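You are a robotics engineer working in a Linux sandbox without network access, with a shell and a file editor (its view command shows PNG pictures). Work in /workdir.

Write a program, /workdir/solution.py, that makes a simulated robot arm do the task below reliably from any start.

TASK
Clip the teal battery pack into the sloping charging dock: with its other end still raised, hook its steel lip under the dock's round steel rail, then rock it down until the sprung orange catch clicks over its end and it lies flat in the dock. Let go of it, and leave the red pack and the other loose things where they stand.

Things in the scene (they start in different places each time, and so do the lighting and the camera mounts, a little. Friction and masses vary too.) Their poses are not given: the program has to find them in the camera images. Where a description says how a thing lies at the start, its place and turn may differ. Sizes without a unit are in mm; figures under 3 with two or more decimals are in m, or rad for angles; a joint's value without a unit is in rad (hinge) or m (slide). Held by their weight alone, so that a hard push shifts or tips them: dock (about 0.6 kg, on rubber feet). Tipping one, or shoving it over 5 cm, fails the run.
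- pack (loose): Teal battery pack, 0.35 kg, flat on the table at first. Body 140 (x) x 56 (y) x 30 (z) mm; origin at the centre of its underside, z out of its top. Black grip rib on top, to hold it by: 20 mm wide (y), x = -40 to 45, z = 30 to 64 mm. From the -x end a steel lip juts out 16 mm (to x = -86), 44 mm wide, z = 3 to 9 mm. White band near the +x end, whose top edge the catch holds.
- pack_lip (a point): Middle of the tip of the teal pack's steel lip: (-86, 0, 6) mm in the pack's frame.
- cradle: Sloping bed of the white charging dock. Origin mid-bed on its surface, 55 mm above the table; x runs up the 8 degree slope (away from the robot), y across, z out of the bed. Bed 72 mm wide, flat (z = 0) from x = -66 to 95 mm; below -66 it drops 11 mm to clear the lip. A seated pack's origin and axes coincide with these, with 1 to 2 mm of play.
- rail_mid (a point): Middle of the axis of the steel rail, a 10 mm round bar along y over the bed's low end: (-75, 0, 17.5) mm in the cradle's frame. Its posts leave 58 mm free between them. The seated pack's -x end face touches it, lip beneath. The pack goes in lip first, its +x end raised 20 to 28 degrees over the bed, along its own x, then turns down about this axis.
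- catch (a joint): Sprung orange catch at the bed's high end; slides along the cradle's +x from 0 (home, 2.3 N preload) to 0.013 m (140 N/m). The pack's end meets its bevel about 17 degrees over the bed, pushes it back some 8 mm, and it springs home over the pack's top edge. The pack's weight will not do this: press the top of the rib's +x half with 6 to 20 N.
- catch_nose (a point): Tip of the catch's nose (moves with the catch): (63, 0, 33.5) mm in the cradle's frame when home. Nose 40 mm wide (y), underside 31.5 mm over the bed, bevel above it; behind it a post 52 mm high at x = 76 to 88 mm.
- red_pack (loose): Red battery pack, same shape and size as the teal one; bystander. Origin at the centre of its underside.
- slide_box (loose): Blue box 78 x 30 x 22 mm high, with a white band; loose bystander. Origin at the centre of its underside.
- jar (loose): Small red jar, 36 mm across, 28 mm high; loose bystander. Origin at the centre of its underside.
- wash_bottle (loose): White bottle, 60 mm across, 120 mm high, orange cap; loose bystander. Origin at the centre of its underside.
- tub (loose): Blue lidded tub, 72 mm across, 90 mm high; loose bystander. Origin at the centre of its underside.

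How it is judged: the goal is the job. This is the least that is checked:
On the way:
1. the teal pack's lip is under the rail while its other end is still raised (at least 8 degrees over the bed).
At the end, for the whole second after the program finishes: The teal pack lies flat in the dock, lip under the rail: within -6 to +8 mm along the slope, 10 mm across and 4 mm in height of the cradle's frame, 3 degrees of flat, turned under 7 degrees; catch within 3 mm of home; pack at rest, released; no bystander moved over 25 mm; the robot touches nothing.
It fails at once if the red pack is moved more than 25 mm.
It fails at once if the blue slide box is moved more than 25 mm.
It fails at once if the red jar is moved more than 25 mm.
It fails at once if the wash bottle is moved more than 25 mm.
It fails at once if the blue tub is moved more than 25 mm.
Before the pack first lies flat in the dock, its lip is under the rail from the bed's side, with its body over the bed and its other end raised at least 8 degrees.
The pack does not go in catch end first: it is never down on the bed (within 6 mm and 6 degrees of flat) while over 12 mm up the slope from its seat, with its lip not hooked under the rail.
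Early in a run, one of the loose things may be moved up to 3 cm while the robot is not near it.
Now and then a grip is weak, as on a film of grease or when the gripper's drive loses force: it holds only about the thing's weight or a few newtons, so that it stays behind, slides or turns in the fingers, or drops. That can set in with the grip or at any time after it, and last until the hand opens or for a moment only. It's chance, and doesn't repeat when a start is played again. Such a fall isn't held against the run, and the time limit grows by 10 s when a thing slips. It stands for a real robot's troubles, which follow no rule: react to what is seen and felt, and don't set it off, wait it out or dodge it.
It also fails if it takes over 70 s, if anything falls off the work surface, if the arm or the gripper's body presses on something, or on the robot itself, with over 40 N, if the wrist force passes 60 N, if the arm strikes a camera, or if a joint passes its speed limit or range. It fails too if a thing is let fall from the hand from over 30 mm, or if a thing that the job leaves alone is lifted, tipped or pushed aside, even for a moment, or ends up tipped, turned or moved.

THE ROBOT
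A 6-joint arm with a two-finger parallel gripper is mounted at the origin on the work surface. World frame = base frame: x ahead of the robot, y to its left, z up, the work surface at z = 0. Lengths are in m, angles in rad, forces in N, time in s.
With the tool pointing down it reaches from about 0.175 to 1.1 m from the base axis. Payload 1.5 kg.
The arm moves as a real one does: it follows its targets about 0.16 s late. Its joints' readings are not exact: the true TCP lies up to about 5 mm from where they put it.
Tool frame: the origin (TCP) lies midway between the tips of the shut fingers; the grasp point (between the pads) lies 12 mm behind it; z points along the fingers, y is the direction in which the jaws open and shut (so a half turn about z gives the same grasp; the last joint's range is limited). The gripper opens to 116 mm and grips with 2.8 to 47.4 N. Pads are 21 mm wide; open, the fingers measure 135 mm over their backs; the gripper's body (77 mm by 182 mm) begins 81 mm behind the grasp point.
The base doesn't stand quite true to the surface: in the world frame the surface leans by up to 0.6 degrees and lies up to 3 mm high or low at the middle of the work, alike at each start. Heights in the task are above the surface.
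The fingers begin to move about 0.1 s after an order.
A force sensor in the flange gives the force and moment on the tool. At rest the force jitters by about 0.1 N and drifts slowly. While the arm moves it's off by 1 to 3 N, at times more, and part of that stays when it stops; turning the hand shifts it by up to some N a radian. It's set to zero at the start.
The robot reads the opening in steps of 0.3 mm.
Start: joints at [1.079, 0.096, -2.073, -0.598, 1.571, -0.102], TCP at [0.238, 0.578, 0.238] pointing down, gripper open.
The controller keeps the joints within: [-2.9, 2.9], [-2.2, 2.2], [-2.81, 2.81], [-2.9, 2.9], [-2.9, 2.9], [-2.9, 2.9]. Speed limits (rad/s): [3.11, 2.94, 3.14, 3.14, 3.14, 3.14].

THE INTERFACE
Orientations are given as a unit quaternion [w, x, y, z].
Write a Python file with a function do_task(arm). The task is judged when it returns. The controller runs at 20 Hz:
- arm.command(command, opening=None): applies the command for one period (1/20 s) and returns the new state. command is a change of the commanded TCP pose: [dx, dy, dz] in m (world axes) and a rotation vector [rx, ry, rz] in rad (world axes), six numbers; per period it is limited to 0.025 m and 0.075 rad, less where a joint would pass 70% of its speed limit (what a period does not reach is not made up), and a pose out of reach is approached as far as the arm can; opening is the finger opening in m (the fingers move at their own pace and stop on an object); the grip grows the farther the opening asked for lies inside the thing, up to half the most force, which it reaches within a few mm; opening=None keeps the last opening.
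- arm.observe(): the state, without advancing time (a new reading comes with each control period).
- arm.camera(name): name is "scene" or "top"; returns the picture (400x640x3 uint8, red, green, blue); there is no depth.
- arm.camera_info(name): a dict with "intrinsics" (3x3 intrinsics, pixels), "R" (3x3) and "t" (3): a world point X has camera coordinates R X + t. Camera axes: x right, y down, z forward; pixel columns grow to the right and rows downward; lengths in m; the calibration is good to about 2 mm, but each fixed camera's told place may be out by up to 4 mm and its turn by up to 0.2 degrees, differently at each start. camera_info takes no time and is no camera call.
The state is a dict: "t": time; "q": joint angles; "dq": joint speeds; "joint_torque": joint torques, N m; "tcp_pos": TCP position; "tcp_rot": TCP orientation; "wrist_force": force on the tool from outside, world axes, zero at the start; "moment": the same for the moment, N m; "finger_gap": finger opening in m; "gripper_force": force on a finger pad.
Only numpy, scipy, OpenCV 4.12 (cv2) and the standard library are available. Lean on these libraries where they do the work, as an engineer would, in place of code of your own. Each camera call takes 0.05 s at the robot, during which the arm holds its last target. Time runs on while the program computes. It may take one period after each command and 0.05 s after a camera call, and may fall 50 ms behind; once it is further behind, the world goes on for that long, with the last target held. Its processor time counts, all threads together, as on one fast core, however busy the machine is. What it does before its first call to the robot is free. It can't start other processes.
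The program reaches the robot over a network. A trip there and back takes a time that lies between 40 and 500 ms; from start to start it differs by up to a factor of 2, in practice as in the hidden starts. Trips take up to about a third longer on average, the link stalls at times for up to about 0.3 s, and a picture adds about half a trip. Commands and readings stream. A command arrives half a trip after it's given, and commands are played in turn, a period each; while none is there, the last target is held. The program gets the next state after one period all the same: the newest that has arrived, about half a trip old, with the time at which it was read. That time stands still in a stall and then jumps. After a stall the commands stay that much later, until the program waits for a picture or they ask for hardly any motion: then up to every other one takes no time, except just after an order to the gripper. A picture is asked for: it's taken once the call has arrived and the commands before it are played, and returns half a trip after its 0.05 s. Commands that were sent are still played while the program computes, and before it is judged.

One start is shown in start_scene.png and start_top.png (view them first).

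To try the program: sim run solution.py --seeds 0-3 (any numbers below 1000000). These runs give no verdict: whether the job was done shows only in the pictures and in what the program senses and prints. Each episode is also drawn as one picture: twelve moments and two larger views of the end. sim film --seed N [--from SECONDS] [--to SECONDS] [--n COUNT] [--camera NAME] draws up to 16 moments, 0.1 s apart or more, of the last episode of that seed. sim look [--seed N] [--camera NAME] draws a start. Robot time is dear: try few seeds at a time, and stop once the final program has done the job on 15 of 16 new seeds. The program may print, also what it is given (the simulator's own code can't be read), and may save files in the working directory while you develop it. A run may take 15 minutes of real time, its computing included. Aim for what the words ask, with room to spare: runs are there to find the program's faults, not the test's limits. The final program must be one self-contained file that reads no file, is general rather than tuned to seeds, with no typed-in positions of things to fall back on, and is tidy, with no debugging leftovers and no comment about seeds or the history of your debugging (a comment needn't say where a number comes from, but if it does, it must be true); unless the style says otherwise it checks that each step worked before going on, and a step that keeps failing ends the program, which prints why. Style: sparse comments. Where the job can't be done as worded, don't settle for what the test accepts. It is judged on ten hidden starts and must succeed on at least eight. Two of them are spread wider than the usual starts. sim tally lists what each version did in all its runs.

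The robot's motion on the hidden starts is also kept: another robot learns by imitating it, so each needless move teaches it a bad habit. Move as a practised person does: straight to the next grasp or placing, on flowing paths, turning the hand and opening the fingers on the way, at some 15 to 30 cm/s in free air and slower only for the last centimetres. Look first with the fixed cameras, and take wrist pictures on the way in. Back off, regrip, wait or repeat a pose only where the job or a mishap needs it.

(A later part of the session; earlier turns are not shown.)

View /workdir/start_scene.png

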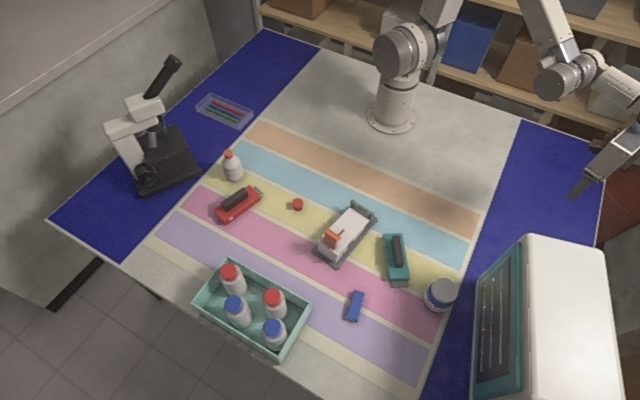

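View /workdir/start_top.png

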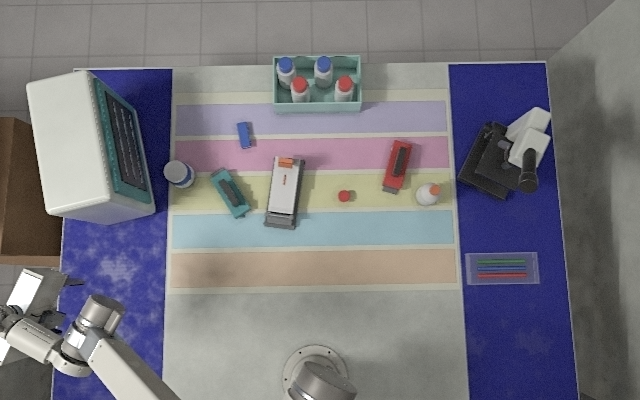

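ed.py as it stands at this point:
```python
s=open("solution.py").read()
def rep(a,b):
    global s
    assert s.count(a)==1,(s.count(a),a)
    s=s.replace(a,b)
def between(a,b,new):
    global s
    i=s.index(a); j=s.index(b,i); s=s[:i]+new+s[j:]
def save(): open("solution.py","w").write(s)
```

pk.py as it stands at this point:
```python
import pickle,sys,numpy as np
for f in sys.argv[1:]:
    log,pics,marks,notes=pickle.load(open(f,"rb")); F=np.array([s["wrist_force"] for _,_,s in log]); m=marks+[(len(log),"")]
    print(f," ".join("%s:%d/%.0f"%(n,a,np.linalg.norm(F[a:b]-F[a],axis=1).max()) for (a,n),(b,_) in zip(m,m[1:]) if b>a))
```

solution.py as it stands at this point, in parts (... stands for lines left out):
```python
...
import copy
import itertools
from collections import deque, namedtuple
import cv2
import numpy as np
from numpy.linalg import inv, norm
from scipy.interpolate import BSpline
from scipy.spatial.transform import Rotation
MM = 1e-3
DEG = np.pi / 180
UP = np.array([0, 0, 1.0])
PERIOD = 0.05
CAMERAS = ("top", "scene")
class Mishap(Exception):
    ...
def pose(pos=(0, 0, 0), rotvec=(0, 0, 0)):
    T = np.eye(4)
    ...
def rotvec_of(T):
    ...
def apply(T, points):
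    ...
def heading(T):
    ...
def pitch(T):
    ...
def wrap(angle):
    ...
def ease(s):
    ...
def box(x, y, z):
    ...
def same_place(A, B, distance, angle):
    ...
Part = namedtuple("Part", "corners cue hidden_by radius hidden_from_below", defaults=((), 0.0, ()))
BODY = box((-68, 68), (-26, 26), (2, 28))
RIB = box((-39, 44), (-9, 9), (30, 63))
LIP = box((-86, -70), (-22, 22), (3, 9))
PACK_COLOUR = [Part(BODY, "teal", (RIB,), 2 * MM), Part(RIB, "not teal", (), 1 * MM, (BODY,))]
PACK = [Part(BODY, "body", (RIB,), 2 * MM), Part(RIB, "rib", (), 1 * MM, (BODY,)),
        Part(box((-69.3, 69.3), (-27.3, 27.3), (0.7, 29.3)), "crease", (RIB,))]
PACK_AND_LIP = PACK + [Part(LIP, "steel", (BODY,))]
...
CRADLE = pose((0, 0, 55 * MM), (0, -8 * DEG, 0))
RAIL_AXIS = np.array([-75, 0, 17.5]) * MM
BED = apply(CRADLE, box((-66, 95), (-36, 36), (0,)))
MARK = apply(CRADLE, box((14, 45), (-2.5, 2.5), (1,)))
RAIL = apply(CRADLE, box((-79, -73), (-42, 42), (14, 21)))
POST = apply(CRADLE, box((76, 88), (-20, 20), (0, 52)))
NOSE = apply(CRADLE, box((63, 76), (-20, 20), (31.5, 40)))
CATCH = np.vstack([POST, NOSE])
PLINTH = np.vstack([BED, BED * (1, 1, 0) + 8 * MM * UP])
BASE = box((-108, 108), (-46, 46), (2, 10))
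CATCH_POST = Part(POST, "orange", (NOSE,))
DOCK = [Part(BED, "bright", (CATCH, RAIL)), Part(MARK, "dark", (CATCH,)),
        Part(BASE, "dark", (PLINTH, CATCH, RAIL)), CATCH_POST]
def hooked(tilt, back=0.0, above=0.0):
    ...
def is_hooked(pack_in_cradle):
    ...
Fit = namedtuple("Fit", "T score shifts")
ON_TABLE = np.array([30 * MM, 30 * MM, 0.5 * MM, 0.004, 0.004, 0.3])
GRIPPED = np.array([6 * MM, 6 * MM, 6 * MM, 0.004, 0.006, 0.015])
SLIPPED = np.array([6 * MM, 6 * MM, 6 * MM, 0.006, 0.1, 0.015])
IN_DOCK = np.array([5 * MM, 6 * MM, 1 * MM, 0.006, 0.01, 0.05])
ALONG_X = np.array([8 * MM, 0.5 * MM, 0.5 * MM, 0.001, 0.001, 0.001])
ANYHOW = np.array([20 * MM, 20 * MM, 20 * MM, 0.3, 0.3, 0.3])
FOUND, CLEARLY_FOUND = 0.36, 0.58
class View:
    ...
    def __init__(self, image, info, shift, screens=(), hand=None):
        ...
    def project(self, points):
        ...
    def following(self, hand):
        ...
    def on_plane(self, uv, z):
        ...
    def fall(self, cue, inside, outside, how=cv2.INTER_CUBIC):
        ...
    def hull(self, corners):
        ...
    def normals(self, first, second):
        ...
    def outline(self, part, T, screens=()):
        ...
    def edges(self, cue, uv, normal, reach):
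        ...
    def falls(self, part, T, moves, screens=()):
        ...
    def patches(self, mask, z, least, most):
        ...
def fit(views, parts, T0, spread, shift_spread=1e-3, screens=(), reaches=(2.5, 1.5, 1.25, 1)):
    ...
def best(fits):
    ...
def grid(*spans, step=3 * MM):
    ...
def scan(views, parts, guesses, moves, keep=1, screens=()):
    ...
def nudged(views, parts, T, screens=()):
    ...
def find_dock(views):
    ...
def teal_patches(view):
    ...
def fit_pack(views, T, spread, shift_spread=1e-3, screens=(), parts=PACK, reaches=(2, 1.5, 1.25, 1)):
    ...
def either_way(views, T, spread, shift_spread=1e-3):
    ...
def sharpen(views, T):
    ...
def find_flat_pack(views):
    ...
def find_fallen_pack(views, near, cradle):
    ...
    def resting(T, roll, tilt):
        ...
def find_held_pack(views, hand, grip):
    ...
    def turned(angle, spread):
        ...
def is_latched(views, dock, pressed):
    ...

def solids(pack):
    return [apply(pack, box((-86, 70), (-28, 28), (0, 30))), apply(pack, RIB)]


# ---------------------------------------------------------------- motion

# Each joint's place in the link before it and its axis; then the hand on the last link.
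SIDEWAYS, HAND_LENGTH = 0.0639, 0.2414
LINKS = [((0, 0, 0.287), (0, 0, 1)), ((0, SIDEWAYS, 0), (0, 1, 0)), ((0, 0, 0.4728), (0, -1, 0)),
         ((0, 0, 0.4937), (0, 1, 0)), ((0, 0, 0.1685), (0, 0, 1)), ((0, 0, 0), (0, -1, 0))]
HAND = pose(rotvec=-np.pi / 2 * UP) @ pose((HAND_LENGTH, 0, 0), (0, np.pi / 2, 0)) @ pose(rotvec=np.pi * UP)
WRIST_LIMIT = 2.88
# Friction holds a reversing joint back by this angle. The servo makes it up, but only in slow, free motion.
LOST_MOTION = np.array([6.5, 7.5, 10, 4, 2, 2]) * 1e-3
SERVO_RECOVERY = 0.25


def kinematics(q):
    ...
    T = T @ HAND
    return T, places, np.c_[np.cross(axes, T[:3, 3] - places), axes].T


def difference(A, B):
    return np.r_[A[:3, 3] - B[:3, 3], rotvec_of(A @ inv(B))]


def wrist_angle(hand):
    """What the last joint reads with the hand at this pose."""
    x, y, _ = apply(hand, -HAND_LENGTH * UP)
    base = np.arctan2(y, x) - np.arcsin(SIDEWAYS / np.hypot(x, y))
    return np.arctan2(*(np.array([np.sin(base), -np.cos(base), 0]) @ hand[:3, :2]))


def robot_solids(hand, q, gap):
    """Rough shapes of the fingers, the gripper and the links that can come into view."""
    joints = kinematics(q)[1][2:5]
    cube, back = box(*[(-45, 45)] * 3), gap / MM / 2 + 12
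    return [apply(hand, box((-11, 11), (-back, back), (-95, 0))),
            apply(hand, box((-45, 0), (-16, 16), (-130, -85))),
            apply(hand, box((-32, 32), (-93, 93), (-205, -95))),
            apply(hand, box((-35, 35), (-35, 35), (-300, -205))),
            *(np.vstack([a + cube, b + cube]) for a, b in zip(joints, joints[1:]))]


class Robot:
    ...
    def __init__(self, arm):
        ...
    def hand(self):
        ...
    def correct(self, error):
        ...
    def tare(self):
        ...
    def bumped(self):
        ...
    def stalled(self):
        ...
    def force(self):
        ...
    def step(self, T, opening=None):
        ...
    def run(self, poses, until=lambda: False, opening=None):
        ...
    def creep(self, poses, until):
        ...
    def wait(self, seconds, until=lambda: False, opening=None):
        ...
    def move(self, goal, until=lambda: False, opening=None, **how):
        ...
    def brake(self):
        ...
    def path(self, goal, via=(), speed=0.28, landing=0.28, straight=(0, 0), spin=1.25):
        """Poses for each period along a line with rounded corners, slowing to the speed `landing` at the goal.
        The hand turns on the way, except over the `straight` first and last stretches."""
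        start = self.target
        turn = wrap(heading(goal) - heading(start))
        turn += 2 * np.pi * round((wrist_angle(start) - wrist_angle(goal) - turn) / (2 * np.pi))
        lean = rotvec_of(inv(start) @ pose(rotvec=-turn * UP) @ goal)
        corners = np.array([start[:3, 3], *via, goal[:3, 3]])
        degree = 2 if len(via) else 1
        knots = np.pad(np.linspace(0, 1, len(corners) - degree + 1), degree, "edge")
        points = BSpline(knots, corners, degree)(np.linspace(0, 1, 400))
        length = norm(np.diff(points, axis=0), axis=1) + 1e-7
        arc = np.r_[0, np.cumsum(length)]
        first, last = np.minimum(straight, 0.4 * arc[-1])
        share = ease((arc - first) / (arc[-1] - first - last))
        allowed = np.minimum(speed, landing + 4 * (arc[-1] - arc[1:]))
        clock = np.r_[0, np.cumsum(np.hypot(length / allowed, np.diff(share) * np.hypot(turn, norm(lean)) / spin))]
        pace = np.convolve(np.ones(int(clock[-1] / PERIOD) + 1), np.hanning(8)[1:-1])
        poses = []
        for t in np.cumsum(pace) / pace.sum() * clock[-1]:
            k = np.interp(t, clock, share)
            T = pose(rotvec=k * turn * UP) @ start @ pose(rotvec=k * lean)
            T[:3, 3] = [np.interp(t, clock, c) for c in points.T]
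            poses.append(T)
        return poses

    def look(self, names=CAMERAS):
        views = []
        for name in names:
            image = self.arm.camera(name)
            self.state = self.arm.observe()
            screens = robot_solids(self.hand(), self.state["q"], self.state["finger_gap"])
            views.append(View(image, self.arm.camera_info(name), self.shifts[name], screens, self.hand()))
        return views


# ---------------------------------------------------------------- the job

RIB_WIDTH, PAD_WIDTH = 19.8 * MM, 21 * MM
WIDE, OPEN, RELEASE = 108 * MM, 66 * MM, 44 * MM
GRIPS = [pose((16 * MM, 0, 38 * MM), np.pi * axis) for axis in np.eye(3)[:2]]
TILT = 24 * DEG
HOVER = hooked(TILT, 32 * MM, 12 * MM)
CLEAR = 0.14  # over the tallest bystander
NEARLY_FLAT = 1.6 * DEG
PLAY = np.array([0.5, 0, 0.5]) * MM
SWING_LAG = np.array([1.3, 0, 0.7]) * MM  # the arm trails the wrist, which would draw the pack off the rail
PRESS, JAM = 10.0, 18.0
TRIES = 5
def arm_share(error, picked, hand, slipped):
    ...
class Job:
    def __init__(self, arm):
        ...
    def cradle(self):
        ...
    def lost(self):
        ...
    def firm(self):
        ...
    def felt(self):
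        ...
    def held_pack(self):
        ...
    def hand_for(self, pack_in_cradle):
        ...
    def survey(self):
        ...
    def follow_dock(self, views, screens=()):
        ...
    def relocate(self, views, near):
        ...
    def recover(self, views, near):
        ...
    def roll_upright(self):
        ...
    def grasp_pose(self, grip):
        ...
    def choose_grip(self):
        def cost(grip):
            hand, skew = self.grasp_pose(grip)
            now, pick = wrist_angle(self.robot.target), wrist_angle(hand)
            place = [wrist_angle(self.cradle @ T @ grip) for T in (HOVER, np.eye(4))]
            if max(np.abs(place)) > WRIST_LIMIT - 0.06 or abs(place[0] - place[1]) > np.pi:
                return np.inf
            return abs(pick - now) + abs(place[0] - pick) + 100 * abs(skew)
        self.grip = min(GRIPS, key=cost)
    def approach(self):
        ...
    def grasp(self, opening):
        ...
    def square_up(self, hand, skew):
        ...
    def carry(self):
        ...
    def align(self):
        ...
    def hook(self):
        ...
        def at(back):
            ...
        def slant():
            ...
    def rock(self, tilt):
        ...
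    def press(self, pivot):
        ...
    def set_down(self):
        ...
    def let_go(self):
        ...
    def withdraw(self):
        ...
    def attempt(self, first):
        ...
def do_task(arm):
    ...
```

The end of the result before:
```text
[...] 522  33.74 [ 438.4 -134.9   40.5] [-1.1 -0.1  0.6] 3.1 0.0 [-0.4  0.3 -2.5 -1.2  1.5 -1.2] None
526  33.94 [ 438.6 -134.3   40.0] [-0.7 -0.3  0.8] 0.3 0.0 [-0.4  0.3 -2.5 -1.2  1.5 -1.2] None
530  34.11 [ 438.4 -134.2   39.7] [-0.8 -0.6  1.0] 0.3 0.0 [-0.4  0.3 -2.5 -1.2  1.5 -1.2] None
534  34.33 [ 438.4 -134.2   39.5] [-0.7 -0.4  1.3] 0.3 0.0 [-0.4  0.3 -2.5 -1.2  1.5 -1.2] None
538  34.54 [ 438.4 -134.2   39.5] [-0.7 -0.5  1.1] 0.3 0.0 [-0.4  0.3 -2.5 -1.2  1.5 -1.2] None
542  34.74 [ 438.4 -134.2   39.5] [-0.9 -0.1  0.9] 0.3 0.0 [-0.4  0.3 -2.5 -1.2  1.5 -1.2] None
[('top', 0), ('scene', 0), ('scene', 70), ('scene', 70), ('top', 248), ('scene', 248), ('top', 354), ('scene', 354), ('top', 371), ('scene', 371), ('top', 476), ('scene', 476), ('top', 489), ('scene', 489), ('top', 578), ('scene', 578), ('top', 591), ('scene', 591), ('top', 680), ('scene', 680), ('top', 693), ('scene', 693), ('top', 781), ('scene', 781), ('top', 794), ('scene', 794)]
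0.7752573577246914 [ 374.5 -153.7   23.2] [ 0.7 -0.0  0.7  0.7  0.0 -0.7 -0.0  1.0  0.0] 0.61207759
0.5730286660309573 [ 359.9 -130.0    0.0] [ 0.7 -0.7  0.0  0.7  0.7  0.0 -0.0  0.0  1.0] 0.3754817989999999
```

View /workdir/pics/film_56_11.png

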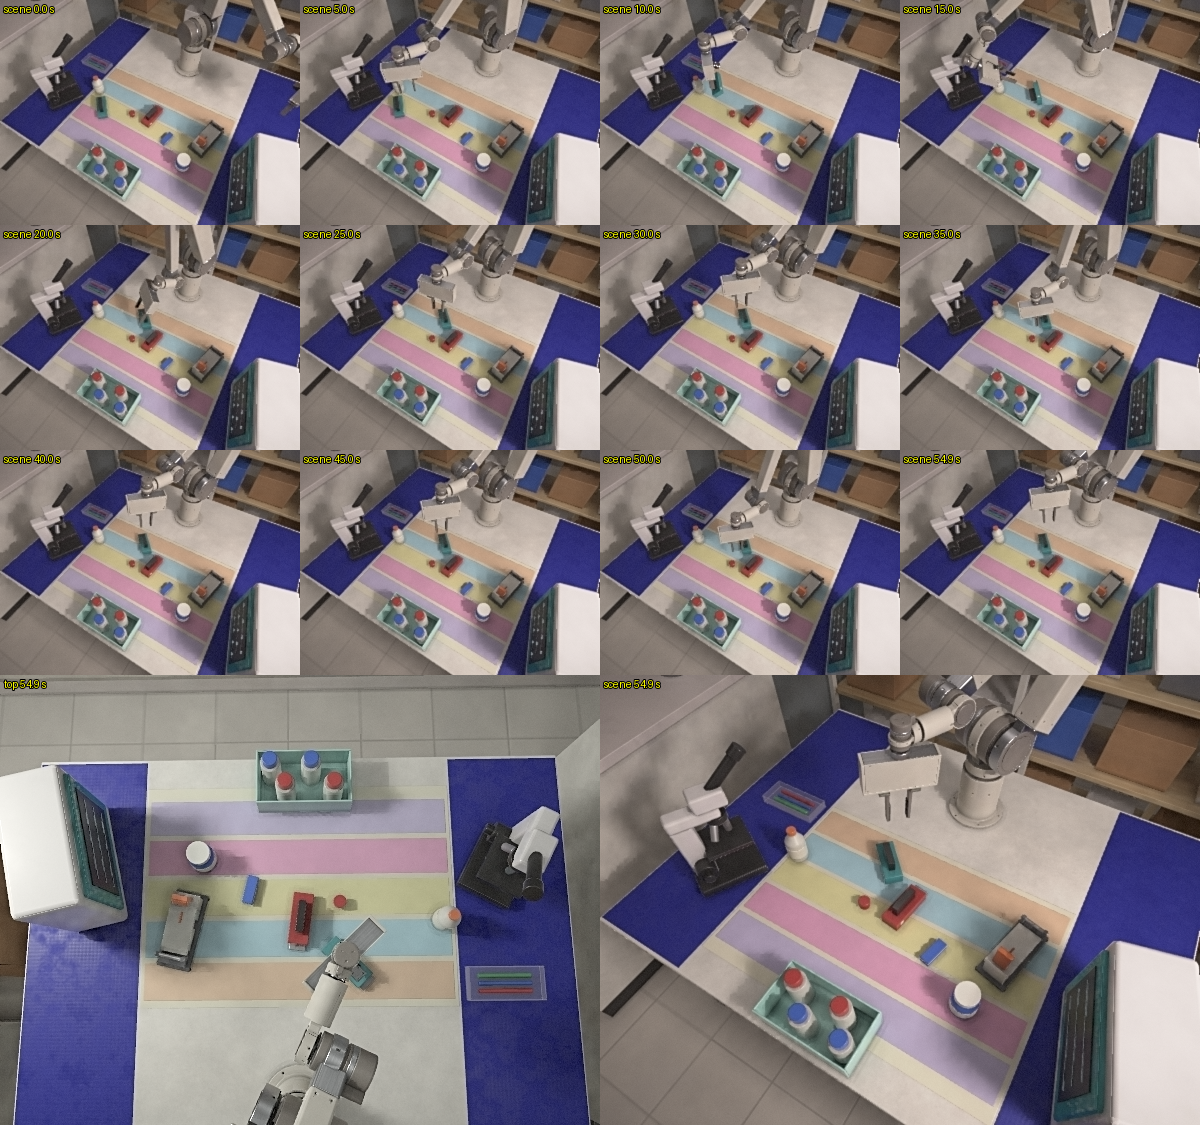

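```bash
cd /workdir && python - <<'E'
import pickle,numpy as np,glob
np.set_printoptions(precision=2,suppress=True,linewidth=200,floatmode="fixed",sign=" ")
log,pics,marks,notes=pickle.load(open("logs/15538_12791.pkl","rb")); m=dict(marks)
p=log[0][2]["tcp_pos"]+np.cumsum([c[:3] for c,_,_ in log],0)
for i in range(200,375,7):
    s=log[i][2]; print(i,"%.2f"%s["t"],p[i],s["tcp_pos"],s["q"],"%.3f %.3f"%(np.linalg.norm(log[i][0][:3]),np.linalg.norm(log[i][0][3:])))
Q=[]
for f in glob.glob("logs/14[6-9]*")+glob.glob("logs/15[01]*"):
    log=pickle.load(open(f,"rb"))[0]; Q+=[s["q"] for _,_,s in log]
print(np.min(Q,0),np.max(Q,0))
E
```

```text
200 11.81 [ 0.42 -0.19  0.04] [ 0.42 -0.19  0.04] [-0.65  0.47 -2.00 -0.04  1.71  0.12] 0.000 0.000
207 12.15 [ 0.42 -0.19  0.04] [ 0.42 -0.19  0.04] [-0.65  0.47 -2.00 -0.04  1.71  0.12] 0.000 0.000
214 12.51 [ 0.43 -0.21  0.05] [ 0.42 -0.19  0.04] [-0.65  0.47 -2.00 -0.04  1.71  0.12] 0.009 0.000
221 12.86 [ 0.46 -0.24  0.10] [ 0.43 -0.20  0.05] [-0.65  0.47 -1.96  0.01  1.71  0.11] 0.010 0.000
228 13.11 [ 0.45 -0.25  0.13] [ 0.45 -0.23  0.08] [-0.66  0.47 -1.86  0.10  1.70  0.11] 0.001 0.000
235 13.55 [ 0.46 -0.26  0.13] [ 0.46 -0.26  0.13] [-0.68  0.43 -1.79  0.20  1.68  0.09] 0.001 0.000
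242 13.88 [ 0.45 -0.27  0.16] [ 0.46 -0.25  0.13] [-0.68  0.43 -1.80  0.21  1.68  0.09] 0.007 0.000
249 15.54 [ 0.45 -0.26  0.16] [ 0.45 -0.26  0.16] [-0.70  0.38 -1.78  0.27  1.67  0.08] 0.003 0.002
256 15.89 [ 0.43 -0.22  0.12] [ 0.44 -0.26  0.16] [-0.70  0.37 -1.82  0.23  1.67  0.09] 0.008 0.049
263 16.23 [ 0.42 -0.20  0.05] [ 0.43 -0.22  0.12] [-0.65  0.22 -2.09 -0.17  1.67  0.15] 0.009 0.000
270 16.57 [ 0.41 -0.19  0.03] [ 0.42 -0.20  0.06] [-0.63  0.24 -2.27 -0.51  1.66  0.18] 0.002 0.000
277 16.94 [ 0.41 -0.19  0.02] [ 0.41 -0.19  0.03] [-0.62  0.29 -2.31 -0.60  1.66  0.19] 0.000 0.000
284 17.29 [ 0.41 -0.19  0.02] [ 0.41 -0.19  0.03] [-0.62  0.30 -2.31 -0.61  1.66  0.19] 0.000 0.000
291 17.62 [ 0.41 -0.19  0.03] [ 0.41 -0.19  0.03] [-0.62  0.30 -2.31 -0.61  1.66  0.19] 0.003 0.029
298 17.99 [ 0.41 -0.18  0.05] [ 0.41 -0.19  0.03] [-0.61  0.26 -2.36 -0.69  1.64  0.20] 0.002 0.039
305 18.34 [ 0.40 -0.18  0.06] [ 0.40 -0.18  0.05] [-0.58  0.19 -2.52 -1.02  1.60  0.24] 0.002 0.039
312 18.54 [ 0.39 -0.16  0.06] [ 0.40 -0.18  0.05] [-0.56  0.19 -2.60 -1.26  1.56  0.26] 0.003 0.029
319 19.02 [ 0.38 -0.16  0.06] [ 0.39 -0.17  0.06] [-0.49  0.38 -2.74 -1.89  1.46  0.30] 0.000 0.000
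326 19.39 [ 0.38 -0.16  0.06] [ 0.38 -0.16  0.06] [-0.46  0.50 -2.77 -2.11  1.42  0.32] 0.000 0.000
333 19.74 [ 0.38 -0.16  0.06] [ 0.38 -0.16  0.06] [-0.46  0.50 -2.77 -2.12  1.42  0.32] 0.002 0.000
340 20.09 [ 0.36 -0.14  0.12] [ 0.38 -0.16  0.07] [-0.46  0.48 -2.78 -2.10  1.42  0.32] 0.010 0.000
347 20.42 [ 0.32 -0.11  0.17] [ 0.38 -0.14  0.11] [-0.42  0.20 -2.81 -1.84  1.40  0.36] 0.009 0.000
354 21.86 [ 0.31 -0.11  0.17] [ 0.38 -0.12  0.17] [-0.36 -0.24 -2.81 -1.37  1.37  0.42] 0.001 0.000
361 22.22 [ 0.29 -0.11  0.20] [ 0.37 -0.12  0.17] [-0.36 -0.27 -2.81 -1.32  1.38  0.42] 0.005 0.055
368 22.56 [ 0.28 -0.11  0.22] [ 0.36 -0.12  0.20] [-0.46 -0.49 -2.69 -0.75  1.50  0.35] 0.000 0.000
[-1.01 -0.68 -2.70 -1.92  1.13 -2.89] [ 1.08  0.52 -2.05 -0.40  2.08  2.78]
```

```bash
cd /workdir && cat > ik.py <<'E'
from solution import *
import pickle,glob
np.set_printoptions(precision=2,suppress=True,linewidth=200,floatmode="fixed",sign=" ")
def ik(T):
    q=np.array([np.arctan2(T[1,3],T[0,3]),0,-2.3,-1,1.57,wrist_angle(T)])
    for _ in range(200):
        A,_,J=kinematics(q); d=np.linalg.solve(J.T@J+1e-4*np.eye(6),J.T@difference(T,A)); q=q+d*min(1,.2/(norm(d)+1e-9))
    return q
if __name__=="__main__":
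  seen=set()
  for f in sorted(glob.glob("logs/*")):
    log,_,marks,notes=pickle.load(open(f,"rb")); D=[n for n in notes if n[0]=="dock"]
    if not D: continue
    D=D[0][2]; key=tuple(np.round(D[:2,3]*30))
    if key in seen: continue
    seen.add(key); Q=np.array([s["q"] for _,_,s in log]); k=Q[:,2].argmin()
    print(D[:2,3],"%.2f %.0f"%(norm(D[:2,3]),heading(D)/DEG),"%.2f"%Q[k,2],[n for i,n in marks if i<=k][-1],"%.2f"%Q[:,3].min())
  for r in (.34,.36,.38,.40,.42,.45,.5):
    C=pose((r,0,0))@CRADLE
    print(r,[ik(pose(h*UP)@C@T@GRIPS[1])[1:4] for h,T in ((.04,HOVER),(0,HOVER),(0,hooked(TILT)),(0,hooked(21*DEG)))])
E
python ik.py
```

```text
[ 0.62  0.20] 0.65 -12 -2.56 approach -1.69
[ 0.56 -0.07] 0.57 2 -2.59 approach -1.84
[ 0.54 -0.01] 0.54 13 -2.78 release -2.10
[ 0.52 -0.18] 0.55 -14 -2.61 rock -2.12
[ 0.58 -0.26] 0.63 -6 -2.44 approach -1.76
[ 0.61 -0.16] 0.63 -8 -2.70 approach -1.80
[ 0.60  0.30] 0.67 -12 -2.49 approach -1.59
[ 0.43  0.35] 0.56 8 -2.66 approach -1.80
[ 0.54 -0.28] 0.60 -4 -2.46 rock -1.72
[ 0.43 -0.32] 0.53 -10 -2.68 approach -1.76
[ 0.42 -0.28] 0.50 8 -2.69 approach -1.49
[ 0.45  0.32] 0.55 -13 -2.60 approach -1.56
[ 0.50 -0.17] 0.53 -7 -2.58 rock -1.87
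[ 0.64  0.06] 0.64 11 -2.65 approach -1.84
[ 0.46  0.20] 0.50 -13 -2.69 approach -1.80
0.34 [array([-0.55, -2.99, -1.41]), array([-0.04, -2.99, -1.92]), array([ 0.44, -3.02, -2.42]), array([ 0.23, -3.01, -2.16])]
0.36 [array([-0.39, -2.94, -1.52]), array([ 0.01, -2.95, -1.93]), array([ 0.36, -2.98, -2.31]), array([ 0.21, -2.97, -2.11])]
0.38 [array([-0.28, -2.90, -1.59]), array([ 0.05, -2.90, -1.93]), array([ 0.33, -2.94, -2.24]), array([ 0.21, -2.93, -2.06])]
0.4 [array([-0.20, -2.86, -1.63]), array([ 0.09, -2.86, -1.93]), array([ 0.31, -2.90, -2.18]), array([ 0.22, -2.89, -2.03])]
0.42 [array([-0.13, -2.81, -1.66]), array([ 0.12, -2.82, -1.91]), array([ 0.30, -2.86, -2.14]), array([ 0.23, -2.84, -2.00])]
0.45 [array([-0.05, -2.75, -1.68]), array([ 0.16, -2.75, -1.89]), array([ 0.31, -2.80, -2.08]), array([ 0.25, -2.78, -1.96])]
0.5 [array([ 0.06, -2.64, -1.68]), array([ 0.22, -2.64, -1.85]), array([ 0.33, -2.69, -2.00]), array([ 0.29, -2.67, -1.89])]
```

```bash
cd /workdir && cat > e8.py <<'E'
from ed import *
between("def wrist_angle(hand):","def robot_solids",'''def arm_plane(hand):
    """The wrist's place, and the level direction in which the arm reaches for it."""
    x, y, _ = wrist = apply(hand, -HAND_LENGTH * UP)
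    base = np.arctan2(y, x) - np.arcsin(SIDEWAYS / np.hypot(x, y))
    return wrist, np.array([np.cos(base), np.sin(base), 0])


def wrist_angle(hand):
    """What the last joint reads with the hand at this pose."""
    out = arm_plane(hand)[1]
    return np.arctan2(*(np.array([out[1], -out[0], 0]) @ hand[:3, :2]))


def elbow_fold(hand):
    """How far the elbow is bent with the hand at this pose."""
    wrist, out = arm_plane(hand)
    lean = np.arctan2(hand[:3, 2] @ out, -hand[2, 2])
    span = np.hypot(wrist @ out - WRIST_LINK * np.cos(lean), wrist[2] - SHOULDER - WRIST_LINK * np.sin(lean))
    return np.arccos(np.clip((span ** 2 - UPPER_ARM ** 2 - FOREARM ** 2) / (2 * UPPER_ARM * FOREARM), -1, 1))


''')
between("# Each joint's place","HAND = ",'''SHOULDER, SIDEWAYS, UPPER_ARM, FOREARM, WRIST_LINK, HAND_LENGTH = 0.287, 0.0639, 0.4728, 0.4937, 0.1685, 0.2414
# Each joint's place in the link before it and its axis; then the hand on the last link.
LINKS = [((0, 0, SHOULDER), (0, 0, 1)), ((0, SIDEWAYS, 0), (0, 1, 0)), ((0, 0, UPPER_ARM), (0, -1, 0)),
         ((0, 0, FOREARM), (0, 1, 0)), ((0, 0, WRIST_LINK), (0, 0, 1)), ((0, 0, 0), (0, -1, 0))]
''')
rep("WRIST_LIMIT = 2.88","WRIST_LIMIT, ELBOW_LIMIT = 2.88, 2.79")
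rep('''            poses.append(T)
''','''            while elbow_fold(T) > ELBOW_LIMIT:
                T[:2, 3] *= 1.001
            poses.append(T)
''')
rep('''        return views
''','''        self.resync()
        return views

    def resync(self):
        """Take up the arm's own pose again if one of its limits has kept it from the target."""
        def there():
            return same_place(self.hand(), self.target, 12 * MM, 2.5 * DEG)

        if not there() and not self.wait(0.6, there):
            self.target = self.before = self.hand()
            self.q = np.array(self.state["q"])
''')
rep('''GRIPS = [pose((16 * MM, 0, 38 * MM), np.pi * axis) for axis in np.eye(3)[:2]]
''','''# The leaning grips spare the elbow at a dock that stands close to the robot.
GRIPS = [pose((16 * MM, 0, (38 + 0.1 * lean) * MM), (0, lean * DEG, 0)) @ pose(rotvec=np.pi * axis)
         for lean in (0, 12, 24) for axis in np.eye(3)[:2]]
''')
rep('''            return abs(pick - now) + abs(place[0] - pick) + 100 * abs(skew)
''','''            fold = max(elbow_fold(hand), elbow_fold(self.cradle @ hooked(TILT) @ grip))
            cramp = max(fold - (ELBOW_LIMIT - 0.04), 0)
            return abs(pick - now) + abs(place[0] - pick) + 100 * abs(skew) + 20 * abs(grip[0, 2]) + 2000 * cramp
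''')
save()
E
python e8.py; python - <<'E'
from ik import *
import time
for r in (.36,.40,.45,.5):
  for y in (0,.3):
    C=pose((r,0,0),y*UP)@CRADLE
    print(r,[(round(elbow_fold(C@hooked(TILT)@g),3),round(ik(C@hooked(TILT)@g)[2],3)) for g in GRIPS[::2]])
t=time.process_time(); [elbow_fold(C) for _ in range(100)]; print(time.process_time()-t)
for f in sorted(glob.glob("logs/1[45][0-8]*"))[-22:]:
    log,pics,marks,notes=pickle.load(open(f,"rb")); p=log[0][2]["tcp_pos"]+np.cumsum([c[:3] for c,_,_ in log],0)
    print([round(norm(p[k-1]-s["tcp_pos"])*1e3,1) for _,_,_,s,k in pics[2:10]], "%.3f"%max(norm(c[3:]) for c,_,_ in log), np.max([abs(s["dq"]) for _,_,s in log],0))
E
```

```text
0.36 [(np.float64(2.983), np.float64(-2.983)), (np.float64(2.938), np.float64(-2.938)), (np.float64(2.827), np.float64(-2.827))]
0.36 [(np.float64(2.996), np.float64(-2.996)), (np.float64(2.929), np.float64(-2.929)), (np.float64(2.82), np.float64(-2.82))]
0.4 [(np.float64(2.902), np.float64(-2.902)), (np.float64(2.851), np.float64(-2.851)), (np.float64(2.746), np.float64(-2.746))]
0.4 [(np.float64(2.907), np.float64(-2.907)), (np.float64(2.843), np.float64(-2.843)), (np.float64(2.74), np.float64(-2.74))]
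0.45 [(np.float64(2.797), np.float64(-2.797)), (np.float64(2.743), np.float64(-2.743)), (np.float64(2.642), np.float64(-2.642))]
0.45 [(np.float64(2.798), np.float64(-2.798)), (np.float64(2.736), np.float64(-2.736)), (np.float64(2.636), np.float64(-2.636))]
0.5 [(np.float64(2.691), np.float64(-2.691)), (np.float64(2.635), np.float64(-2.635)), (np.float64(2.535), np.float64(-2.535))]
0.5 [(np.float64(2.689), np.float64(-2.689)), (np.float64(2.628), np.float64(-2.628)), (np.float64(2.53), np.float64(-2.53))]
0.001979721000000101
[np.float64(6.3), np.float64(2.2), np.float64(2.3), np.float64(1.1), np.float64(1.6), np.float64(0.6)] 0.060 [ 0.71  0.96  0.48  1.04  0.33  1.06]
[np.float64(7.1), np.float64(2.0), np.float64(1.9), np.float64(1.0), np.float64(1.5), np.float64(0.6)] 0.060 [ 0.53  0.66  0.48  0.85  0.30  1.13]
[np.float64(5.4), np.float64(2.4), np.float64(1.4), np.float64(1.0), np.float64(4.8), np.float64(1.5), np.float64(1.1), np.float64(1.0)] 0.046 [ 0.77  0.81  0.52  1.29  0.58  1.10]
[np.float64(5.0), np.float64(2.3), np.float64(1.1), np.float64(1.6), np.float64(0.9)] 0.040 [ 0.61  0.82  0.47  0.95  0.45  0.68]
[np.float64(5.0), np.float64(1.4), np.float64(1.0), np.float64(2.8), np.float64(1.0)] 0.057 [ 0.49  0.81  0.48  0.76  0.45  0.99]
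[np.float64(7.1), np.float64(2.3), np.float64(1.6), np.float64(1.3), np.float64(1.4), np.float64(1.1)] 0.049 [ 0.53  0.74  0.49  0.74  0.26  0.56]
[np.float64(2.4), np.float64(2.0), np.float64(1.2), np.float64(3.2), np.float64(1.1)] 0.056 [ 0.66  0.81  0.47  0.86  0.81  1.42]
[np.float64(5.2), np.float64(2.1), np.float64(1.4), np.float64(0.9), np.float64(2.0), np.float64(1.2)] 0.031 [ 0.77  0.63  0.52  0.64  0.58  1.10]
[np.float64(5.9), np.float64(2.0), np.float64(2.1), np.float64(1.0), np.float64(4.8), np.float64(1.3), np.float64(1.9), np.float64(0.9)] 0.059 [ 0.71  0.97  0.48  1.03  0.49  1.05]
[np.float64(2.4), np.float64(2.5), np.float64(1.3), np.float64(3.0), np.float64(1.2)] 0.056 [ 0.66  0.81  0.47  0.85  0.81  1.41]
[np.float64(5.8), np.float64(2.2), np.float64(2.0), np.float64(1.0), np.float64(2.9), np.float64(1.1)] 0.060 [ 0.71  0.96  0.48  1.04  0.39  1.06]
[np.float64(6.9), np.float64(2.0), np.float64(1.1), np.float64(3.4), np.float64(1.2)] 0.059 [ 0.46  0.74  0.45  0.77  0.37  1.33]
[np.float64(4.1), np.float64(2.1), np.float64(1.0), np.float64(1.7), np.float64(0.9)] 0.040 [ 0.61  0.81  0.46  0.94  0.45  0.68]
[np.float64(5.3), np.float64(1.5), np.float64(0.9), np.float64(2.0), np.float64(1.2)] 0.057 [ 0.49  0.81  0.48  0.76  0.45  0.99]
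[np.float64(7.2), np.float64(1.4), np.float64(2.0), np.float64(0.9), np.float64(1.6), np.float64(0.7), np.float64(2.8), np.float64(0.7)] 0.060 [ 0.53  1.00  0.48  1.73  0.48  1.13]
[np.float64(5.6), np.float64(2.0), np.float64(1.8), np.float64(1.3), np.float64(2.1), np.float64(1.2), np.float64(2.2), np.float64(0.7)] 0.060 [ 0.53  0.66  0.48  0.86  0.34  1.10]
[np.float64(5.4), np.float64(1.9), np.float64(5.7), np.float64(1.6), np.float64(3.5), np.float64(0.9), np.float64(1.8), np.float64(0.7)] 0.053 [ 0.77  0.68  0.52  0.65  0.58  1.11]
[np.float64(7.1), np.float64(2.3), np.float64(4.0), np.float64(1.7), np.float64(1.9), np.float64(1.1), np.float64(2.0), np.float64(1.1)] 0.049 [ 0.56  0.82  0.49  0.84  0.31  0.56]
[np.float64(5.3), np.float64(2.3), np.float64(1.7), np.float64(0.8), np.float64(1.5), np.float64(1.1), np.float64(2.0), np.float64(0.9)] 0.059 [ 0.80  1.00  0.76  1.32  0.83  0.93]
[np.float64(6.5), np.float64(4.8), np.float64(1.2), np.float64(6.2), np.float64(1.4), np.float64(1.6), np.float64(1.2), np.float64(1.7)] 0.059 [ 0.92  1.04  0.79  1.69  1.12  1.55]
[np.float64(6.5), np.float64(2.9), np.float64(1.3), np.float64(4.3), np.float64(0.9), np.float64(1.5), np.float64(1.0), np.float64(1.9)] 0.061 [ 0.96  1.13  0.68  1.47  1.14  1.44]
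[np.float64(5.4), np.float64(2.4), np.float64(1.7), np.float64(1.3), np.float64(70.5), np.float64(68.7), np.float64(66.5), np.float64(68.5)] 0.061 [ 0.74  1.09  0.90  1.94  0.75  1.23]
```

```bash
cd /workdir && t(){ (cat solution.py wrap.py; echo "GRIPS=GRIPS[$2:$2+2]") > f$1.py; sim run f$1.py --seeds $1 | grep -v drawn > o$1; }; t 9 4 & t 13 4 & wait; cat o9 o13; python pk.py $(ls -t logs/*|head -2)
```

```text
seed 9: ran (20.63 s, 0.76 s of it while the program computed)
  peaks (forces smoothed over 0.04 s; joint_speed as a share of its limit): {'wrist_N': 15.61, 'joint_speed': 0.55}
  printed:
    pack [ 18.07 -15.64  -0.  ] 0.5 0.62
    pack [-0.92 -0.81  0.  ] 0.1 0.67
    dock [-0.12 -0.12 -0.02] 0.1 0.65
    skew 0.0 q6 -0.12
      held scores 0.82 0.83 [ 0.   -0.64  0.08]
    dock [-0.53 -0.01 -0.01] -0.0 0.60
    held [6.57 4.85 4.77] [ 0.   -0.09 -0.16] 0.82 lag [0.32 0.32 1.06] q6 2.25 2.25
    offset [3.7  4.45 2.31]
    touch 1.2 0.8 [ 0.47 -1.69  0.2 ] 23
      again [ 4.91 -0.5   1.5 ] 17
    pressed 49 [ 4.93  1.55 12.71] [ 2.03 -1.28  0.25] -0.9
    dock [ 2.84 -0.03  0.  ] 0.0 0.58
    final [ 0.4  -1.97 -0.02] [-0.01 -0.04  0.75] 0.62 [0.2  0.19] catch -0.7 0.47
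    The pack is latched in the dock.
    logs/15675_16329.pkl
1 run
seed 13: ran (17.81 s, 0.71 s of it while the program computed)
  peaks (forces smoothed over 0.04 s; joint_speed as a share of its limit): {'wrist_N': 16.59, 'joint_speed': 0.26}
  printed:
    pack [-0.23 -0.5  -0.  ] -0.1 0.60
    dock [ 16.66 -18.63  -0.04] -0.2 0.72
    skew 0.0 q6 0.26
      held scores 0.70 0.72 [0.04 0.23 0.18]
    dock [0.04 0.35 0.01] -0.1 0.66
    held [2.75 4.89 4.83] [0.02 0.04 0.32] 0.70 lag [0.14 0.5  0.84] q6 -0.37 -0.37
    offset [-2.85  5.57  2.65]
    touch 4.0 0.6 [ 1.75  0.66 -0.38] -12
    pressed 31 [-2.08  0.66 10.08] [ 0.4   0.31 -0.24] -0.8
    dock [ 3.48 -0.04 -0.01] 0.6 0.61
    final [-0.32 -2.14  0.04] [ 0.01 -0.02 -0.07] 0.73 [0.28 0.18] catch -1.3 0.23
    The pack is latched in the dock.
    logs/15673_16330.pkl
1 run
logs/15675_16329.pkl approach:0/4 grasp:59/2 close:79/3 carry:90/6 align:158/1 hook:162/6 rock:214/11 press:250/6 release:299/14
logs/15673_16330.pkl approach:0/5 grasp:55/3 close:78/3 carry:89/8 align:129/2 hook:133/2 rock:171/14 press:207/10 release:238/11
```

```bash
cd /workdir && cp solution.py dev.py && grep -v '#DBG' dev.py > solution.py && python -m pyflakes solution.py 2>&1 | head; python -c "import solution"; awk 'length>120{print FILENAME": "FNR": "length}' solution.py; wc -l solution.py; sed -n '/^# -* the job/,$p' solution.py
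```

```text
solution.py: 809: 121
931 solution.py
# ---------------------------------------------------------------- the job

RIB_WIDTH, PAD_WIDTH = 19.8 * MM, 21 * MM
WIDE, OPEN, RELEASE = 108 * MM, 66 * MM, 44 * MM
# The leaning grips spare the elbow at a dock that stands close to the robot.
GRIPS = [pose((16 * MM, 0, (38 + 0.1 * lean) * MM), (0, lean * DEG, 0)) @ pose(rotvec=np.pi * axis)
         for lean in (0, 12, 24) for axis in np.eye(3)[:2]]
TILT = 24 * DEG
HOVER = hooked(TILT, 32 * MM, 12 * MM)
CLEAR = 0.14  # over the tallest bystander
NEARLY_FLAT = 1.6 * DEG
PLAY = np.array([0.5, 0, 0.5]) * MM
SWING_LAG = np.array([1.3, 0, 0.7]) * MM  # the arm trails the wrist, which would draw the pack off the rail
PRESS, JAM = 10.0, 18.0
TRIES = 5


def arm_share(error, picked, hand, slipped):
    """How much of the held pack's error of place is the arm's error against the cameras. The rest is in the grip:
    that same error, made at the pick and carried round by the hand, and any slip."""
    along_jaws = hand[:3, :3] @ np.diag([1, 0, 1])
    arm, drift, slip = np.diag([36, 36, 9]), 4 * np.eye(3), (100 if slipped else 2) * along_jaws @ along_jaws.T
    effect = np.eye(3) - along_jaws @ picked[:3, :3].T
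    return (arm @ effect.T + drift) @ np.linalg.solve(effect @ arm @ effect.T + drift + slip, error)


class Job:
    def __init__(self, arm):
        self.robot = Robot(arm)
        self.dock = self.pack = self.grip = self.picked = None

    @property
    def cradle(self):
        return self.dock @ CRADLE

    def lost(self):
        return not 16 * MM < self.robot.state["finger_gap"] < 26 * MM

    def firm(self):
        return not self.lost() and self.robot.state["gripper_force"] > 15

    def felt(self):
        return self.robot.force() @ self.cradle[:3, :3]

    def held_pack(self):
        return inv(self.cradle) @ self.robot.hand() @ inv(self.grip)

    def hand_for(self, pack_in_cradle):
        return self.cradle @ pack_in_cradle @ self.grip

    # -------- looking

    def survey(self):
        views = self.robot.look()
        dock = find_dock(views)
        if dock.score < FOUND:
            raise Mishap("the dock is not to be seen")
        for name, view, shift in zip(CAMERAS, views, dock.shifts):
            self.robot.shifts[name] = view.shift = shift
        pack = find_flat_pack(views)
        if pack.score < FOUND:
            raise Mishap("the teal pack is not to be seen")
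        self.dock, self.pack = dock.T, pack.T

    def follow_dock(self, views, screens=()):
        seen = fit(views, DOCK, nudged(views, DOCK, self.dock, screens), ON_TABLE, screens=screens)
        if seen.score > FOUND and not same_place(seen.T, self.dock, 1.5 * MM, 1.2 * DEG):
            self.dock = seen.T

    def relocate(self, views, near):
        """Find the pack after a mishap, drawing the arm out of the way if need be."""
        robot = self.robot
        seen = find_fallen_pack(views, near, self.cradle)
        if seen.score < CLEARLY_FOUND:
            aside = pose(robot.target[:3, 3], heading(robot.target) * UP) @ pose(rotvec=(np.pi, 0, 0))
            aside[:3, 3] = *(near[:2] * max(1 - 0.22 / norm(near[:2]), 0.3 / norm(near[:2]))), 0.22
            robot.move(aside)
            robot.wait(0.15)
            seen = find_fallen_pack(robot.look(), near, self.cradle)
        if seen.score < FOUND:
            raise Mishap("the teal pack is not to be seen")
        self.pack = seen.T

    def recover(self, views, near):
        self.relocate(views, near)
        for _ in range(2):
            if self.pack[2, 2] < 0.7:
                self.roll_upright()
                self.relocate(self.robot.look(), self.pack[:3, 3])
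        if self.pack[2, 2] < 0.7:
            raise Mishap("the pack stays on its side")

    def roll_upright(self):
        """Grip a pack that lies on its side by the ends of its rib, and roll it past its tipping point."""
        robot = self.robot
        side = np.sign(self.pack[2, 1])
        roll = side * (np.arccos(self.pack[2, 2]) - 38 * DEG) * self.pack[:3, 0]
        rib, foot = apply(self.pack, np.array([(2.5, 0, 50), (0, -28 * side, 0)]) * MM)
        hand = min((pose(rib, roll / 2) @ pose(rotvec=(heading(self.pack) + turn) * UP) @ pose(rotvec=(np.pi, 0, 0))
                    for turn in (np.pi / 2, -np.pi / 2)), key=lambda T: abs(wrist_angle(T)))
        rolled = pose((*foot[:2], 4 * MM), -roll) @ pose(-foot) @ hand
        fingers = apply(inv(self.dock) @ hand, box((-11, 11), (-65, 0, 65), (0, -60)))
        if rib[2] > 45 * MM or (abs(fingers) < (0.1, 0.04, 0.07)).all(1).any():
            raise Mishap("the pack lies on its side against the dock, with no room for the fingers")
        robot.tare()
        via = [np.r_[apply(hand, -0.09 * UP)[:2], CLEAR], apply(hand, -0.03 * UP)]
        if not robot.move(hand, lambda: norm(robot.force()) > 12, WIDE, via=via, landing=0.04, straight=(0, 0.06)):
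            robot.wait(0.2)
            if robot.wait(1.2, lambda: robot.state["gripper_force"] > 15, 75 * MM):
                robot.move(rolled, lambda: norm(robot.force()) > 20, via=[rib + 0.035 * UP], spin=0.8)
                robot.wait(0.2)
        robot.wait(0.6, opening=WIDE)
        self.withdraw()

    # -------- fetching

    def grasp_pose(self, grip):
        """The hand on the rib, and how far it is turned off it to keep the last joint in range."""
        hand = self.pack @ grip
        skew = wrist_angle(hand) - np.clip(wrist_angle(hand), -WRIST_LIMIT, WRIST_LIMIT)
        return hand @ pose(rotvec=-skew * UP), skew

    def choose_grip(self):
        def cost(grip):
            hand, skew = self.grasp_pose(grip)
            now, pick = wrist_angle(self.robot.target), wrist_angle(hand)
            place = [wrist_angle(self.cradle @ T @ grip) for T in (HOVER, np.eye(4))]
            if max(np.abs(place)) > WRIST_LIMIT - 0.06 or abs(place[0] - place[1]) > np.pi:
                return np.inf
            fold = max(elbow_fold(hand), elbow_fold(self.cradle @ hooked(TILT) @ grip))
            cramp = max(fold - (ELBOW_LIMIT - 0.04), 0)
            return abs(pick - now) + abs(place[0] - pick) + 100 * abs(skew) + 20 * abs(grip[0, 2]) + 2000 * cramp
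        self.grip = min(GRIPS, key=cost)

    def approach(self):
        """Swing in on the robot's side of the things, to where the scene camera still sees the pack,
        and check that neither it nor the dock has been moved meanwhile."""
        robot = self.robot
        self.choose_grip()
        lookout, _ = self.grasp_pose(self.grip)
        lookout[:2, 3] *= 1 - 0.06 / norm(lookout[:2, 3])
        lookout[2, 3] = CLEAR + 5 * MM
        start = robot.target[:3, 3]
        via = start + np.clip(lookout[:3, 3] - start, (-0.03, -0.35, 0), (0.03, 0.35, 0))
        robot.move(lookout, via=[via], opening=OPEN)
        for _ in range(6):
            views = robot.look(["scene"])
            seen = fit_pack(views, nudged(views, PACK_COLOUR + PACK, self.pack), ON_TABLE)
            if seen.score < FOUND:
                raise Mishap("the pack is no longer where it was seen")
            if same_place(seen.T, self.pack, 4 * MM, 2.5 * DEG):
                self.follow_dock(views)
                return
            self.pack = seen.T
        raise Mishap("the pack keeps moving")

    def grasp(self, opening):
        robot = self.robot
        hand, skew = self.grasp_pose(self.grip)
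        height = max(0.07, (CLEAR - hand[2, 3]) / -hand[2, 2])
        via = [apply(hand, -k * height * UP) for k in (1, 0.2)]
        poses = robot.path(hand, via=via, landing=0.05, straight=(0, 0.05))
        robot.tare()
        if robot.run(poses[:-4], lambda: norm(robot.force()) > 15, opening):
            raise Mishap("the fingers met something on the way down")
        robot.run(poses[-4:], opening=0.0)
        if abs(skew) > 1.5 * DEG:
            self.square_up(hand, skew)
        if not robot.wait(1.5, lambda: self.firm() and robot.state["finger_gap"] < 22 * MM):
            raise Mishap("no firm grip on the rib")
        short = apply(inv(hand), robot.hand()[:3, 3])
        self.grip = self.grip @ pose(short * (1, 0, 1))
        self.picked = hand

    def square_up(self, hand, skew):
        """Turn a pack that lies beyond the last joint's range into it, and grip it squarely."""
        robot = self.robot
        if not robot.wait(1.5, lambda: robot.state["gripper_force"] > 10):
            raise Mishap("no firm grip on the rib")
        wedged = np.sign(skew) * max(robot.state["finger_gap"] - RIB_WIDTH, 0) / PAD_WIDTH
        if abs(wedged) > 1.5 * DEG:
            robot.move(hand @ pose(rotvec=-wedged * UP), via=[hand[:3, 3] + 8 * MM * UP], spin=0.6)
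            robot.wait(0.25, opening=28 * MM)
            robot.move(hand)
            robot.wait(0.45, opening=0.0)

    def carry(self):
        robot = self.robot
        start, goal = robot.target[:3, 3], self.hand_for(HOVER)
        if same_place(self.pack, self.cradle @ hooked(TILT), 0.04, 30 * DEG):
            via = [start + 0.02 * self.pack[:3, 0] + 4 * MM * UP, goal[:3, 3] + 0.02 * UP]
            if robot.move(goal, lambda: norm(robot.force()) > 14, via=via, speed=0.06, straight=(0.01, 0)):
                raise Mishap("the pack is caught in the dock")
            return
        up, over = np.r_[start[:2], max(CLEAR + 0.035, start[2] + 0.06)], np.r_[goal[:2, 3], CLEAR + 0.065]
        bend = (over - up) * min(0.4, 0.14 / norm(over - up))
        if robot.move(goal, self.lost, via=[up, up + bend, over - bend, over], landing=0.06, straight=(0.08, 0.025)):
            robot.brake()
            raise Mishap("the pack slipped out of the fingers")

    # -------- clipping in

    def align(self):
        """Measure the held pack against the dock, and take the hand's place from it."""
        robot = self.robot
        for _ in range(3):
            robot.wait(0.2)
            views = robot.look()
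            if not self.firm():
                raise Mishap("the grip has gone weak")
            hand = robot.hand()
            seen, slipped = find_held_pack(views, hand, self.grip)
            if seen.score < FOUND:
                raise Mishap("the pack is not to be seen in the fingers")
            self.follow_dock(views, solids(seen.T))
            error = apply(seen.T, self.grip[:3, 3]) - hand[:3, 3]
            robot.correct(arm_share(error, self.picked, hand, slipped))
            self.picked = hand
            self.grip = inv(seen.T) @ robot.hand()
            robot.tare()
            if same_place(seen.T, self.cradle @ HOVER, 25 * MM, 5 * DEG):
                return
            robot.move(self.hand_for(HOVER), speed=0.1, spin=0.7)
        raise Mishap("the pack keeps turning in the fingers")

    def hook(self):
        """Slide the lip under the rail until the pack's end face is felt to touch it."""
        robot = self.robot
        robot.precise = True
        slanted = self.cradle[:3, :3] @ hooked(TILT)[:3, :3]

        def at(back):
            return self.hand_for(hooked(TILT, back * MM))

        def slant():
            along, _, up = robot.force() @ slanted
            return np.arctan2(up, along)

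        back = np.clip((apply(self.held_pack(), RAIL_AXIS) - RAIL_AXIS)[0] / MM, 20, 45)
        via = [at(back)[:3, 3], at(back - 14)[:3, 3]]
        for _ in range(4):
            poses = robot.path(at(3), via=via, speed=0.045, landing=0.008, straight=(0, 0.02))[:-2]
            if not robot.creep(poses + [at(k) for k in np.arange(2.7, -9, -0.3)], lambda: robot.bumped() or self.lost()):
                raise Mishap("the rail was not felt")
            if self.lost():
                raise Mishap("the pack slipped out of the fingers")
            gap, _, above = RAIL_AXIS - apply(inv(self.held_pack()), RAIL_AXIS)
            if gap < 7 * MM and slant() > 18 * DEG:
                robot.wait(0.3)
            on_bed = slant() > 30 * DEG
            if gap < 7 * MM and not on_bed:
                robot.correct(-gap * slanted[:, 0])
                return
            # Too low if the bed pushes up; otherwise too high, with the lip's tip against the rail.
            height = -max(3.5 * MM, 0.4 * gap) if on_bed else 5 * MM
            robot.correct((height - above) * slanted[:, 2] + max(4 * MM - gap, 0) * slanted[:, 0])
            robot.move(at(max(gap / MM, 4) + 2), speed=0.05)
            robot.wait(0.7, lambda: norm(robot.force()) < 1.5)
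            robot.wait(0.1)
            robot.recent.extend([robot.state] * 7)
            via = []
        raise Mishap("the lip does not go under the rail")

    def rock(self, tilt):
        """Turn the pack down about the rail to just over the bed, giving way to what is felt."""
        robot = self.robot
        robot.precise = True
        start = inv(self.hand_for(hooked(tilt))) @ robot.target
        steps = 14 + round(22 * tilt / TILT)
        give = np.zeros(3)
        for k in range(1, steps + 1):
            if norm(self.felt()) > JAM and not robot.wait(0.6, lambda: norm(self.felt()) < JAM):
                raise Mishap("the pack jammed on its way down")
            felt = self.felt()
            drift = apply(self.held_pack(), RAIL_AXIS) - RAIL_AXIS - PLAY
            give += 0.02 * MM * (felt - np.clip(felt, (-5, -4, -3), (4, 4, PRESS))) - 0.04 * drift * (k > 12)
            robot.touching = k > 7
            eased = ease(k / 4)
            pivot = give + eased * PLAY - ease((k - 6) / 8) * SWING_LAG
            pack = pose(pivot) @ hooked(tilt + (NEARLY_FLAT - tilt) * ease(k / steps))
            robot.step(self.hand_for(pack) @ pose((1 - eased) * start[:3, 3], (1 - eased) * rotvec_of(start)))
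        self.press(pivot)

    def press(self, pivot):
        """Go on slowly, past the catch's click, until the bed bears the pack."""
        robot = self.robot
        robot.precise = False
        lever = self.grip[0, 3] - RAIL_AXIS[0]
        turning = (NEARLY_FLAT + 1.2 * DEG) * lever
        for k in range(130):
            load = self.felt()[2]
            rise = (robot.state["wrist_force"] - robot.recent[2]["wrist_force"]) @ self.cradle[:3, 2]
            if load > JAM or (load > PRESS and rise > 2.5 and pitch(self.held_pack()) < 1.2 * DEG):
                return
            down = 0 if robot.stalled() else np.clip(0.22 - 0.012 * load, 0.1, 0.2) * MM
            turning -= down
            pivot = pivot - (0.3 * down, 0, 0)
            robot.step(self.hand_for(pose(pivot + min(turning, 0) * UP) @ hooked(max(turning, 0) / lever - 1.2 * DEG)))
        raise Mishap("the bed was not felt under the pack")

    def set_down(self):
        """Lower a held pack until something bears it."""
        robot = self.robot
        if not robot.wait(0.3, lambda: norm(robot.force()) > 3):
            lower = [pose(-k * 0.5 * MM * UP) @ robot.target for k in range(100)]
            robot.creep(lower, lambda: robot.bumped() or self.lost())

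    def let_go(self):
        robot = self.robot
        robot.precise = robot.touching = False
        robot.run([robot.target @ pose(-k * MM * UP) for k in (1, 2, 3)], opening=RELEASE)
        robot.wait(1.0, lambda: robot.state["finger_gap"] > 23 * MM, RELEASE)
        self.withdraw()

    def withdraw(self):
        robot = self.robot
        above = robot.target @ pose(-np.clip(CLEAR + 0.04 - robot.target[2, 3], 0.05, 0.15) * UP)
        clear = above.copy()
        clear[:2, 3] *= 1 - 0.04 / norm(above[:2, 3])
        robot.move(clear, via=[above[:3, 3]], speed=0.2)
        robot.wait(0.1)

    def attempt(self, first):
        if first:
            self.approach()
        else:
            self.choose_grip()
        self.grasp(OPEN if first else RELEASE)
        in_cradle = inv(self.cradle) @ self.pack
        if is_hooked(in_cradle):
            self.rock(max(pitch(in_cradle), 0))
            return
        self.carry()
        try:
            self.align()
            self.hook()
        except Mishap:
            if not self.lost():
                self.set_down()
            raise
        self.rock(TILT)


def do_task(arm):
    job = Job(arm)
    try:
        job.survey()
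        for attempt in range(TRIES):
            try:
                job.attempt(first=attempt == 0)
                pressed = True
            except Mishap as mishap:
                pressed = False
                print(f"Attempt {attempt + 1}: {mishap}.")
            near = job.robot.hand()[:3, 3]
            job.let_go()
            views = job.robot.look()
            job.follow_dock(views, solids(job.cradle))
            if is_latched(views, job.dock, pressed):
                print("The pack is latched in the dock.")
                return
            job.recover(views, near)
        print(f"Stopped: the pack is still not latched after {TRIES} attempts.")
    except Mishap as mishap:
        print(f"Stopped: {mishap}.")
```

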